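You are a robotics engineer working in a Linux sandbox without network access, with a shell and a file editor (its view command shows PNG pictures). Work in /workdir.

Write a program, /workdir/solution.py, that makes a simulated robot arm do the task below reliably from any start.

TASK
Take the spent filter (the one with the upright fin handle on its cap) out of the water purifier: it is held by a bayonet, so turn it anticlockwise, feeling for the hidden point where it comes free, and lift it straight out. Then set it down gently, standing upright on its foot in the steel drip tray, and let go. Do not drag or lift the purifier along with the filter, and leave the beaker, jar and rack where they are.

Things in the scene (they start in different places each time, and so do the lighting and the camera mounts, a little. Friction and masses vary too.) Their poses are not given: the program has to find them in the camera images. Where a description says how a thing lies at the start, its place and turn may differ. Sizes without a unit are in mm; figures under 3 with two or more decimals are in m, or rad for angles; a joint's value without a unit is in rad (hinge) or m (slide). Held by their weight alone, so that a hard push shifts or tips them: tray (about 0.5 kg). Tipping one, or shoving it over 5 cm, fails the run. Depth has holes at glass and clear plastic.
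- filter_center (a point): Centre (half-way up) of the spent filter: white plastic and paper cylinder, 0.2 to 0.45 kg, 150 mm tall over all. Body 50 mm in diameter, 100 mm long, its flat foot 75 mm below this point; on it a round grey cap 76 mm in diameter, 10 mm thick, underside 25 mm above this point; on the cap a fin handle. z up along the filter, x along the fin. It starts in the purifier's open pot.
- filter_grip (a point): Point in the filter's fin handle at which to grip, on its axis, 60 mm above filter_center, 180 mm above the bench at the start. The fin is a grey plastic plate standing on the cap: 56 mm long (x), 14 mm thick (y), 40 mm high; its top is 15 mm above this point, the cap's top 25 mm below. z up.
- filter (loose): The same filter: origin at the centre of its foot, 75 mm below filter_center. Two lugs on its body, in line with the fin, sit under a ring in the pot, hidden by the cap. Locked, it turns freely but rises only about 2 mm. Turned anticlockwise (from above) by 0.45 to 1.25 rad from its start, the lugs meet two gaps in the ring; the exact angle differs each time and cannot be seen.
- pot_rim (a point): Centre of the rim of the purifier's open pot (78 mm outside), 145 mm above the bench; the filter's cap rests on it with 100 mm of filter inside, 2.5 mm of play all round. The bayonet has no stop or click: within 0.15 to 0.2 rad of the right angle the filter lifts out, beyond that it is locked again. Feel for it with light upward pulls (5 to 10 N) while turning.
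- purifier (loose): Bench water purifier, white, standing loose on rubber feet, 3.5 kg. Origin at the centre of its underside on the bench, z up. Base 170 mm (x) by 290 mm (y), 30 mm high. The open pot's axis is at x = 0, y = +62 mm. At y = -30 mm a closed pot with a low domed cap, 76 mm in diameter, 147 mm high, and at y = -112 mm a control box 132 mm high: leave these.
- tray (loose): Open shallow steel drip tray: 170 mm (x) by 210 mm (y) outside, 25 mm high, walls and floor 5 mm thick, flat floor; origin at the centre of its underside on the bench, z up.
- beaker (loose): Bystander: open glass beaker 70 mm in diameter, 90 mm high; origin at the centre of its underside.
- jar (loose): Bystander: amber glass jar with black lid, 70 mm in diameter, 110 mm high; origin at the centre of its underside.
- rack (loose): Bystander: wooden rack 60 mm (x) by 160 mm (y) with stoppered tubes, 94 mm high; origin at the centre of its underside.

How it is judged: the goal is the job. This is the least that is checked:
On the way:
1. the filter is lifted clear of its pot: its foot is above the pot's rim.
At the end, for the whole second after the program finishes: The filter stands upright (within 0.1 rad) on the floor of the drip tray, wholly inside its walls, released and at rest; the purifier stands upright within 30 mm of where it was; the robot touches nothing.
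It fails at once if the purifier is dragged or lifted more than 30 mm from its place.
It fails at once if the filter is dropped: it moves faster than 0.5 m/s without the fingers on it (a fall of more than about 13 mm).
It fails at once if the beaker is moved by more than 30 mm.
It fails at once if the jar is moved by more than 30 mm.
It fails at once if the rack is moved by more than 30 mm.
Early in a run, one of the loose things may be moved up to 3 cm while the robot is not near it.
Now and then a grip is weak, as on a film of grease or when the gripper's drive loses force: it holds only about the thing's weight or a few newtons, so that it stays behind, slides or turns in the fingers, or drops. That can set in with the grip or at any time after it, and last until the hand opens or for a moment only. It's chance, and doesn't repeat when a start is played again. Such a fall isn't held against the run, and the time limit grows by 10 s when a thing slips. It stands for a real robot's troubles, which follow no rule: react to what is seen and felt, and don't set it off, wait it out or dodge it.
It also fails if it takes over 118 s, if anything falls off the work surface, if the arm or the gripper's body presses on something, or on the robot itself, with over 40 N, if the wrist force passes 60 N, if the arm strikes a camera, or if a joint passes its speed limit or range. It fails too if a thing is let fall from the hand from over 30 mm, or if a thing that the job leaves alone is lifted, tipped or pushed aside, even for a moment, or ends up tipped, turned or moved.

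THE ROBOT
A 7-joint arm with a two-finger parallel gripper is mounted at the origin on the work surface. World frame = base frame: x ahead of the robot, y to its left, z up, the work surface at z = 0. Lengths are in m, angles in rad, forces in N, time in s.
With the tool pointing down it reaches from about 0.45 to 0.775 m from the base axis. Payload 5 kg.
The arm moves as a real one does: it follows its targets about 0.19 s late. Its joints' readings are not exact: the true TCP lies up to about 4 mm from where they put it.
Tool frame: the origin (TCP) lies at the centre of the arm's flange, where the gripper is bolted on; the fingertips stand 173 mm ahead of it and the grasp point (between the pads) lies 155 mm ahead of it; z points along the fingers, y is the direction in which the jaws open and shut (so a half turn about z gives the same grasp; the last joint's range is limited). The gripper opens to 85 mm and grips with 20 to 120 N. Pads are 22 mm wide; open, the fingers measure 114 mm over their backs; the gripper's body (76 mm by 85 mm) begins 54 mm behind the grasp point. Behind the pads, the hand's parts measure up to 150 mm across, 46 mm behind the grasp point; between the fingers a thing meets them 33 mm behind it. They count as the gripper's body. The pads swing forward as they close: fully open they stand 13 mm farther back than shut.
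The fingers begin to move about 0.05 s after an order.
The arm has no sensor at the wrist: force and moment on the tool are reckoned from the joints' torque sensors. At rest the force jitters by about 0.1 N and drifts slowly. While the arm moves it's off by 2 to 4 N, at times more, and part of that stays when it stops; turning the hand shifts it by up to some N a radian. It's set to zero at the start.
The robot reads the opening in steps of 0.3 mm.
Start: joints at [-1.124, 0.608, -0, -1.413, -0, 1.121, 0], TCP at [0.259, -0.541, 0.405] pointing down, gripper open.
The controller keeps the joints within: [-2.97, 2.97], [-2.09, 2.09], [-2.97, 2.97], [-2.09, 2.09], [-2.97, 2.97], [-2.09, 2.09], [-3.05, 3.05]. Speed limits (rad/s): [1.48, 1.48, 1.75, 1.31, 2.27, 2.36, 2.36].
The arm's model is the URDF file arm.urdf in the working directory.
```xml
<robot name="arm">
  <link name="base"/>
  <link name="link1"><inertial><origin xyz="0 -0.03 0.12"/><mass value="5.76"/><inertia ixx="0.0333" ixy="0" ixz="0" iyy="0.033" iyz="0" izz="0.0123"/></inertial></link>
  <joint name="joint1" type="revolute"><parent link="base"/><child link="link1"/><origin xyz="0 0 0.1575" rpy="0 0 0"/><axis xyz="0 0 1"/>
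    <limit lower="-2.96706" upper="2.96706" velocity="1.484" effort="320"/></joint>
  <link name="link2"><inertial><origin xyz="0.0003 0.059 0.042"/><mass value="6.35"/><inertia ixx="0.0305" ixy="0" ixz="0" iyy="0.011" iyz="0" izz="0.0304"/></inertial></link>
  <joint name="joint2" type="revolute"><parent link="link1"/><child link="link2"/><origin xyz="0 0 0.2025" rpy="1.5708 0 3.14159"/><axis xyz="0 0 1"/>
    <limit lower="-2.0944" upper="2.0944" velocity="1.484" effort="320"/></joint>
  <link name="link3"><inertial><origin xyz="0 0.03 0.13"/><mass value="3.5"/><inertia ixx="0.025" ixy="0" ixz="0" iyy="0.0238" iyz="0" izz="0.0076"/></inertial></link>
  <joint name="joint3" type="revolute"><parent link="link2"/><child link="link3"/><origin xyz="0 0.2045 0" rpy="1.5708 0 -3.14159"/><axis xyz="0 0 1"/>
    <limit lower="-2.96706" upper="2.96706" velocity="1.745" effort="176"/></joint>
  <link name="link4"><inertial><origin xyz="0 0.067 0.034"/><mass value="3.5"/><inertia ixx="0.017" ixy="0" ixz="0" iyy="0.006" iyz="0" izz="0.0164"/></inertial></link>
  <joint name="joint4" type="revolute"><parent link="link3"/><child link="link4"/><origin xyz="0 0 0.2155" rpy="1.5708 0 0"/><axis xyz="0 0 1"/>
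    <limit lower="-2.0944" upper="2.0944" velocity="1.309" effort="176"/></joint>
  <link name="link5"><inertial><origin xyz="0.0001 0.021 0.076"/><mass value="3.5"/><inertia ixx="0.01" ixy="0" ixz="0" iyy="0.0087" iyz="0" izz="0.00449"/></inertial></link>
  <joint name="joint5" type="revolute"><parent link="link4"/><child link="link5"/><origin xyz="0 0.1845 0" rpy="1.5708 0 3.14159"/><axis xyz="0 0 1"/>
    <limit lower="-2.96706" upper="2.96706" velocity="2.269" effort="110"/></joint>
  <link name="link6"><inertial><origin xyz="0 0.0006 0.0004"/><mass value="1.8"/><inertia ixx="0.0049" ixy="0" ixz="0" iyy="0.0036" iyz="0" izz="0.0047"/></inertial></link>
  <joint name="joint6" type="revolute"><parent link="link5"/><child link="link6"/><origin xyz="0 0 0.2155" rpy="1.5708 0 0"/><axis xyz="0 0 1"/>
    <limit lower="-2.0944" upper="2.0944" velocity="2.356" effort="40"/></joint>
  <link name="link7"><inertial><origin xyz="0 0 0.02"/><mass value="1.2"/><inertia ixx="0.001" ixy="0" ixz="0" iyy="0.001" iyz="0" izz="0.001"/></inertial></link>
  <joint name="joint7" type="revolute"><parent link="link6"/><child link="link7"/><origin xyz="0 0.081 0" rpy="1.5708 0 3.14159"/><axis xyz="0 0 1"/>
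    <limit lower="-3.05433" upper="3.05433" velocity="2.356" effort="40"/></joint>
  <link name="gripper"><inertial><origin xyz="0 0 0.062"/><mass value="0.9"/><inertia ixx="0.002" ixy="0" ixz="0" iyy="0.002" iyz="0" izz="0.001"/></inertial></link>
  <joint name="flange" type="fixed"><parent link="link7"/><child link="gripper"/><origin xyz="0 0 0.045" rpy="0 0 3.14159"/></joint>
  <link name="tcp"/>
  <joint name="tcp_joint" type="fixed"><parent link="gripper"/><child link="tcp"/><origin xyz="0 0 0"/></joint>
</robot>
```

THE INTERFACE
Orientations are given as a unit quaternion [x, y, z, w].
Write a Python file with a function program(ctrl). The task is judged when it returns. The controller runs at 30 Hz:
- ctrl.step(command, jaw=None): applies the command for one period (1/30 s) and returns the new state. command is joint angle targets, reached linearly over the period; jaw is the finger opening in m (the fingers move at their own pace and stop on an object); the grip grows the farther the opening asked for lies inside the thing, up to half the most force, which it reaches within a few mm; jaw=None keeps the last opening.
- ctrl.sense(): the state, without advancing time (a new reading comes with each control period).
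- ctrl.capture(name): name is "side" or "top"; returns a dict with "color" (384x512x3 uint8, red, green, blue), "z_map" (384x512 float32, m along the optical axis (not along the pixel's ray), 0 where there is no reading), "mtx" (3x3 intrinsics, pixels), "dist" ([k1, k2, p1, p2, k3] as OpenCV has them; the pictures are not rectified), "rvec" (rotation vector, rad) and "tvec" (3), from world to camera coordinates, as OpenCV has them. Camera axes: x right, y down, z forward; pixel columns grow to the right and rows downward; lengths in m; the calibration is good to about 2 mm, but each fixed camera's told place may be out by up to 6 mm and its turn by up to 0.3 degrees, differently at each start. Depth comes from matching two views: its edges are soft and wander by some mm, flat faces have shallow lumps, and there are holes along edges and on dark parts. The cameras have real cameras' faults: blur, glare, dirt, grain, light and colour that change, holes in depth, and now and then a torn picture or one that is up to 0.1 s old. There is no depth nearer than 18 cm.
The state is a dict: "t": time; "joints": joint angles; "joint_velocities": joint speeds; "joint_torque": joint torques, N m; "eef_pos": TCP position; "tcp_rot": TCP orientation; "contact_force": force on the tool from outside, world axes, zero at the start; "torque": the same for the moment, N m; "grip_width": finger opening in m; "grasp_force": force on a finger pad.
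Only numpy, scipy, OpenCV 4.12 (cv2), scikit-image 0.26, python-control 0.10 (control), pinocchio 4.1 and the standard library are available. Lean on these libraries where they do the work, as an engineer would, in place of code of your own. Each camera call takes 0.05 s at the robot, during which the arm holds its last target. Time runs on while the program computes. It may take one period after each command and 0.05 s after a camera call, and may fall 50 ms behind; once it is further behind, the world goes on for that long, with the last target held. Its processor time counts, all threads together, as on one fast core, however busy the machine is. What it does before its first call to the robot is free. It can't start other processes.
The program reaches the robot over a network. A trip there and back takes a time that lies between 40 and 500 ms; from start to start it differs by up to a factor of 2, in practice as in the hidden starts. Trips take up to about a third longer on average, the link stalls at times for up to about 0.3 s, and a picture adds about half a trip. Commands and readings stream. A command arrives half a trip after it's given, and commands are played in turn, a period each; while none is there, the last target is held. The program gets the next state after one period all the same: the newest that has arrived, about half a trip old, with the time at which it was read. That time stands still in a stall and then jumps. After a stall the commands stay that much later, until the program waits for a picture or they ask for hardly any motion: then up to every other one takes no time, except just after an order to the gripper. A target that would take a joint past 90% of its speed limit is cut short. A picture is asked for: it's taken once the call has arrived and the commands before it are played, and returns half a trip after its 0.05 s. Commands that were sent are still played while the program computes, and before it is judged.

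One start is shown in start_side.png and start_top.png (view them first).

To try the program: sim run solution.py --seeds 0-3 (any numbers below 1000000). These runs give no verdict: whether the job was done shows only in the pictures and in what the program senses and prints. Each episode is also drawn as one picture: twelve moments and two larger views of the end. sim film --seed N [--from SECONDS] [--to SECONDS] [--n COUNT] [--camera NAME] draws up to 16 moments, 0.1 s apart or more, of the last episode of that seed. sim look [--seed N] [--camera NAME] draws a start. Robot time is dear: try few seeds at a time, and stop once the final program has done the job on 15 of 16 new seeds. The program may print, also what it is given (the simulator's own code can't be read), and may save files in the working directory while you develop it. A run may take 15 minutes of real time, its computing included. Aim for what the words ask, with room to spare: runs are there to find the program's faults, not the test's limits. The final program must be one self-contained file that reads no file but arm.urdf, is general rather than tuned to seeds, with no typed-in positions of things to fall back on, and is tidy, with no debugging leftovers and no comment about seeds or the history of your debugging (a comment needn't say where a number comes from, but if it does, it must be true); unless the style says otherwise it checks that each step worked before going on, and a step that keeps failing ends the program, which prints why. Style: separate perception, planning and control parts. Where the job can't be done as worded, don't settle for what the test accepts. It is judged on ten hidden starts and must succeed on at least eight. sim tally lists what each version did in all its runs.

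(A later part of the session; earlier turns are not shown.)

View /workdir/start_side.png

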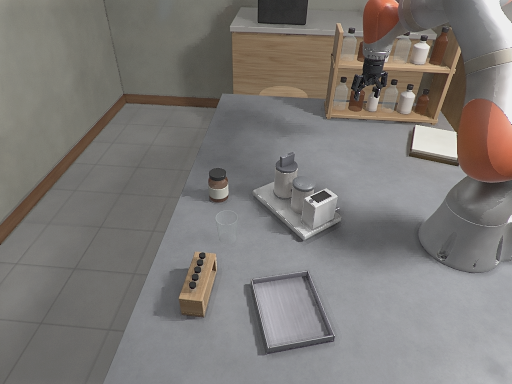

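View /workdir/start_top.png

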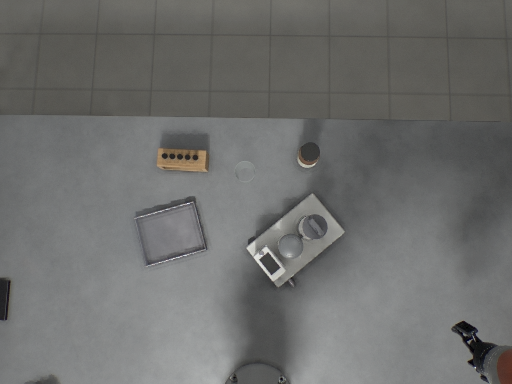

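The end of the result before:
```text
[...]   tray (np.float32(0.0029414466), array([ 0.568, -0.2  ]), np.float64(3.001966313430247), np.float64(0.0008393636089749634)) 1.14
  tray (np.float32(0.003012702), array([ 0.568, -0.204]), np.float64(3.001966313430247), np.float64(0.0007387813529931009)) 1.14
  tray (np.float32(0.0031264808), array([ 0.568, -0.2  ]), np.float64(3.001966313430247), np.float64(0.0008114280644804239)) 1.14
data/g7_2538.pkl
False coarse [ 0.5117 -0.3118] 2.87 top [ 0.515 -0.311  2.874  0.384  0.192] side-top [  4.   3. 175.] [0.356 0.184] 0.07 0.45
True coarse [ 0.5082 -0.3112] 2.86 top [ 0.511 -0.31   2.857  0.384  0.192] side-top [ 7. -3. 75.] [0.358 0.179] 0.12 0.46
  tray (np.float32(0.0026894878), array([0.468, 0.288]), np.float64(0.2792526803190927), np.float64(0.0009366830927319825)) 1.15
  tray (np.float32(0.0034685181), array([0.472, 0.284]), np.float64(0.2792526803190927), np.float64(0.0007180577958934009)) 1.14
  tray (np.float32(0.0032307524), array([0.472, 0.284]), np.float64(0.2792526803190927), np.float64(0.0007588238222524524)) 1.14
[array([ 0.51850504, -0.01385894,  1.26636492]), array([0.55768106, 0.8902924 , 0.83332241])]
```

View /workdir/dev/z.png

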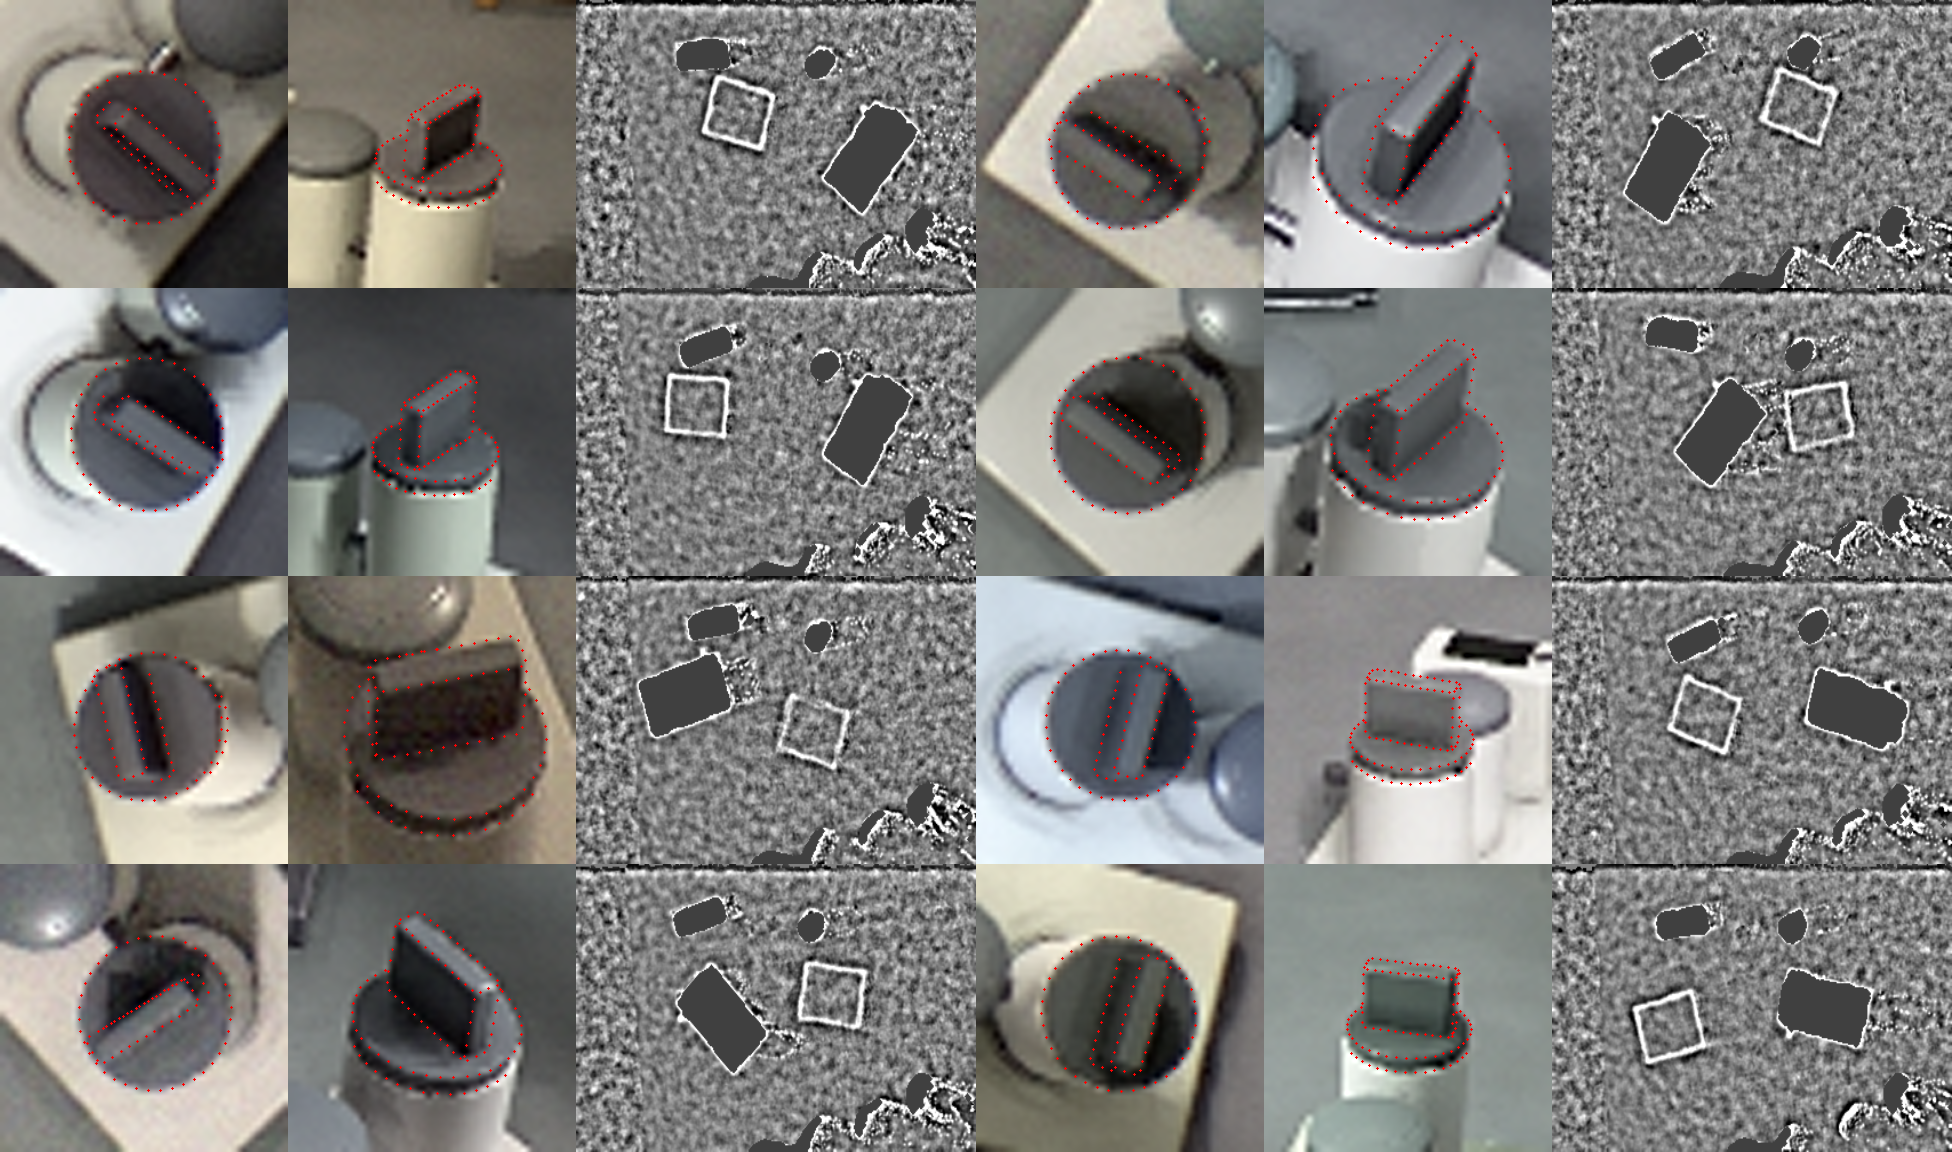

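```bash
cd /workdir; cat > dev/ctl.py <<'E'
import pinocchio as pin, pickle, os
DT=1/30
def down(yaw):
    return Rotation.from_euler('z',yaw).as_matrix()@np.diag([1.,-1,-1])
class Kin:
    def __init__(s):
        s.m=pin.buildModelFromUrdf('arm.urdf'); s.d=s.m.createData(); s.f=s.m.getFrameId('tcp')
    def fk(s,q):
        pin.framesForwardKinematics(s.m,s.d,q); T=s.d.oMf[s.f]
        return T.translation+T.rotation[:,2]*.155,T.rotation.copy()
    def ik(s,p,R,q):
        q=q.copy(); tcp=p-R[:,2]*.155
        for _ in range(30):
            J=pin.computeFrameJacobian(s.m,s.d,q,s.f,pin.LOCAL_WORLD_ALIGNED); pin.framesForwardKinematics(s.m,s.d,q); T=s.d.oMf[s.f]
            e=np.r_[tcp-T.translation,pin.log3(R@T.rotation.T)]
            if np.linalg.norm(e)<1e-6: break
            J[:,2]=0
            dq=J.T@np.linalg.solve(J@J.T+1e-6*np.eye(6),e); q+=dq*min(1,.3/abs(dq).max())
        return q
class Arm:
    def __init__(s,ctrl):
        s.c=ctrl; s.k=Kin(); s.s=ctrl.sense(); s.q=s.s['joints'].copy(); s.p,R=s.k.fk(s.q); s.yaw=np.arctan2(R[1,0],R[0,0]); s.jaw=.085; s.log=[]; s.tag=''
    def step(s):
        s.s=s.c.step(s.q,s.jaw); p,R=s.k.fk(s.s['joints'])
        s.log.append(dict(s.s,tag=s.tag,cp=s.p.copy(),cyaw=s.yaw,cjaw=s.jaw,p=p,yaw=np.arctan2(R[1,0],R[0,0]),cq=s.q.copy())); return s.s
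    def set(s,p,yaw):
        s.p=np.array(p,float); s.yaw=yaw; s.q=s.k.ik(s.p,down(yaw),s.q); return s.step()
    def move(s,p,yaw,T):
        p0,y0=s.p.copy(),s.yaw; n=int(T/DT)
        for i in range(1,n+1):
            u=i/n; u=u**3*(10-15*u+6*u*u); s.set(p0+(p-p0)*u,y0+(yaw-y0)*u)
    def joint(s,p,yaw,T):
        q0=s.q.copy(); q=q0.copy(); q[0]=np.arctan2(p[1],p[0]); q[6]=0; q1=s.k.ik(p,down(yaw),q); n=int(T/DT)
        for i in range(1,n+1):
            u=i/n; u=u**3*(10-15*u+6*u*u); s.q=q0+(q1-q0)*u; s.step()
        s.p=np.array(p);s.yaw=yaw
    def wait(s,T):
        for _ in range(int(T/DT)): s.step()
    def force(s,n=5): return np.mean([l['contact_force'] for l in s.log[-n:]],0)
E
cat > dev/e1b.py <<'E'
def program(ctrl):
    a=Arm(ctrl)
    try: run(ctrl,a)
    finally: pickle.dump(a.log,open('/workdir/data/log_%d.pkl'%os.getpid(),'wb')); print(os.getpid())
def run(ctrl,a):
    a.wait(5)
    vs=[View(n,[ctrl.capture(n)]) for n in ('top','side')]
    xy,yaw=coarse(vs[0]); res=[]
    g=np.arange(-.016,.0161,.001); sh=np.stack(np.meshgrid(g,g),-1).reshape(-1,2); yaws=yaw+np.arange(-.4,.41,.05)
    for v in vs:
        S=edge_scores(v,xy,.045,yaws,sh); i,j=np.unravel_index(S.argmax(),S.shape); res.append(np.r_[xy+sh[j],yaws[i]])
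    print(res); x,y,yaw=np.mean(res,0)
    mid=np.arctan2(y,x)+a.yaw-a.q[0]
    yaw=(yaw+.78-mid+np.pi/2)%np.pi-np.pi/2+mid-.78
    a.tag='go'; a.joint(np.array([x,y,.26]),yaw+np.pi/2,3); a.wait(1)
    a.tag='down'; a.move(np.array([x,y,.18]),a.yaw,2); a.wait(1.5)
    for w0,size in ((.085,.056),(.04,.014)):
        a.tag='probe'; a.jaw=w0; a.wait(1.5); f0=a.force(); ax=down(a.yaw)[:,1]; hit=None
        while a.jaw>size-.002:
            a.jaw-=.007*DT; s=a.step(); f=(s['contact_force']-f0)@ax
            if abs(f)>.6 or s['grasp_force']>1: hit=(f,s['grip_width'],s['grasp_force']); break
        print(hit); a.wait(1.2); a.tag='centre'
        if hit: a.move(a.p+ax*np.sign(hit[0])*max(hit[1]-size,0)/2,a.yaw,1)
        a.wait(1); print(a.p)
        a.tag='close'; a.jaw=size-.01; a.wait(1.5)
        if size>.02:
            a.tag='swing'; a.jaw=.085; a.wait(.7); a.move(a.p,yaw,2); a.wait(.5)
    a.tag='pull'; f0=a.force(); z0=a.p[2]
    while a.p[2]<z0+.012 and (a.s['contact_force']-f0)[2]>-9: a.set(a.p+[0,0,.0015*DT],a.yaw)
    a.wait(1.5); a.tag='turn'; f1=a.force()
    while a.yaw<yaw+1.5 and (a.force()-f1)[2]<5: a.set(a.p,a.yaw+.15*DT)
    a.wait(1.5); a.tag='lift'; f1=a.force(); z0=a.p[2]
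    while a.p[2]<z0+.012 and (a.force()-f1)[2]>-10: a.set(a.p+[0,0,.004*DT],a.yaw)
    while a.p[2]<z0+.12 and (a.force()-f1)[2]>-10: a.set(a.p+[0,0,.02*DT],a.yaw)
    a.wait(1.5)
E
cat dev/perc.py dev/ctl.py dev/e1b.py > dev/e1.py; rm -f data/log*; sim run dev/e1.py --seeds 0-1
cat > dev/plot.py <<'E'
import pickle,sys,numpy as np,cv2
def plot(L,fn,t0=0,t1=1e9):
    L=[l for l in L if t0<=l['t']<=t1]
    t=np.array([l['t'] for l in L]); g=lambda k:np.array([l[k] for l in L])
    ref=g('cp')[len(L)//2]
    P=[('force',g('contact_force')),('torque',g('torque')),('z cmd/meas mm',np.clip(np.c_[g('cp')[:,2],g('p')[:,2]]*1000,ZL,ZH)),('xy meas,cmd',np.clip(np.c_[g('p')[:,:2]-ref[:2],g('cp')[:,:2]-ref[:2]]*1000,-8,8)),('yaw',np.c_[g('cyaw'),np.unwrap(g('yaw'))]),('w,cjaw,graspF',np.c_[g('grip_width')*1000,g('cjaw')*1000,g('grasp_force')])]
    W,H=1900,230; im=np.full((H*len(P),W,3),255,np.uint8); X=60+(t-t[0])/(t[-1]-t[0])*(W-70)
    for k,(n,Y) in enumerate(P):
        lo,hi=Y.min(),Y.max()+1e-6; f=lambda y:k*H+H-12-(y-lo)/(hi-lo)*(H-30)
        for y in np.linspace(lo,hi,6): cv2.line(im,(60,int(f(y))),(W,int(f(y))),(225,)*3); cv2.putText(im,'%.2f'%y,(0,int(f(y))),0,.4,(0,0,0))
        for j in range(Y.shape[1]): cv2.polylines(im,[np.c_[X,f(Y[:,j])].astype(np.int32)],False,[(0,0,255),(0,150,0),(255,0,0),(0,200,200)][j],1,cv2.LINE_AA)
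        cv2.putText(im,n,(70,k*H+28),0,.5,(0,0,0))
    for i in range(len(L)):
        if i==0 or L[i]['tag']!=L[i-1]['tag']: cv2.line(im,(int(X[i]),0),(int(X[i]),H*6),(180,)*3); cv2.putText(im,'%s %.1f'%(L[i]['tag'],t[i]),(int(X[i]),12+H*(i%3)),0,.4,(0,0,0))
    cv2.imwrite(fn,im)
ZL,ZH=170,200
if __name__=='__main__':
    if len(sys.argv)>5: ZL,ZH=float(sys.argv[5]),float(sys.argv[6])
    plot(pickle.load(open(sys.argv[1],'rb')),sys.argv[2],*map(float,sys.argv[3:5]))
E
i=0; for f in data/log*; do python dev/plot.py $f dev/p$i.png 6; echo $f; i=$((i+1)); done; ls pics
```

View /workdir/dev/p0.png

View /workdir/dev/p1.png

```text
seed 0: ran (55.31 s, 0.5 s of it while the program computed)
  peaks (forces smoothed over 0.04 s; joint_speed as a share of its limit): {'wrist_N': 31.21, 'joint_speed': 0.61}
  printed:
    [array([0.47942749, 0.15169278, 0.92016865]), array([0.47642749, 0.15369278, 0.92016865])]
    (np.float64(-1.925465765768809), 0.06560400000000001, 0.87354876101017)
    [0.47501899 0.14887181 0.18      ]
    None
    [0.47501899 0.14887181 0.18      ]
    4274
seed 1: ran (50.26 s, 0.7 s of it while the program computed)
  peaks (forces smoothed over 0.04 s; joint_speed as a share of its limit): {'wrist_N': 37.51, 'joint_speed': 0.61}
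  printed:
    [array([ 0.4815438 , -0.27893287,  1.01626092]), array([ 0.4835438 , -0.27393287,  0.91626092])]
    (np.float64(1.141769081488383), 0.07298800000000001, 0.46894747763872147)
    [ 0.47771598 -0.28342144  0.18      ]
    (np.float64(-0.9211644719583846), 0.02414, 0.3355909790843725)
    [ 0.4818874  -0.28630313  0.18      ]
    4273
seed 0 drawn, picture: /workdir/pics/film_10_0.png
seed 1 drawn, picture: /workdir/pics/film_10_1.png
2 run
data/log_4273.pkl
data/log_4274.pkl
film_10_0.png
film_10_1.png
```

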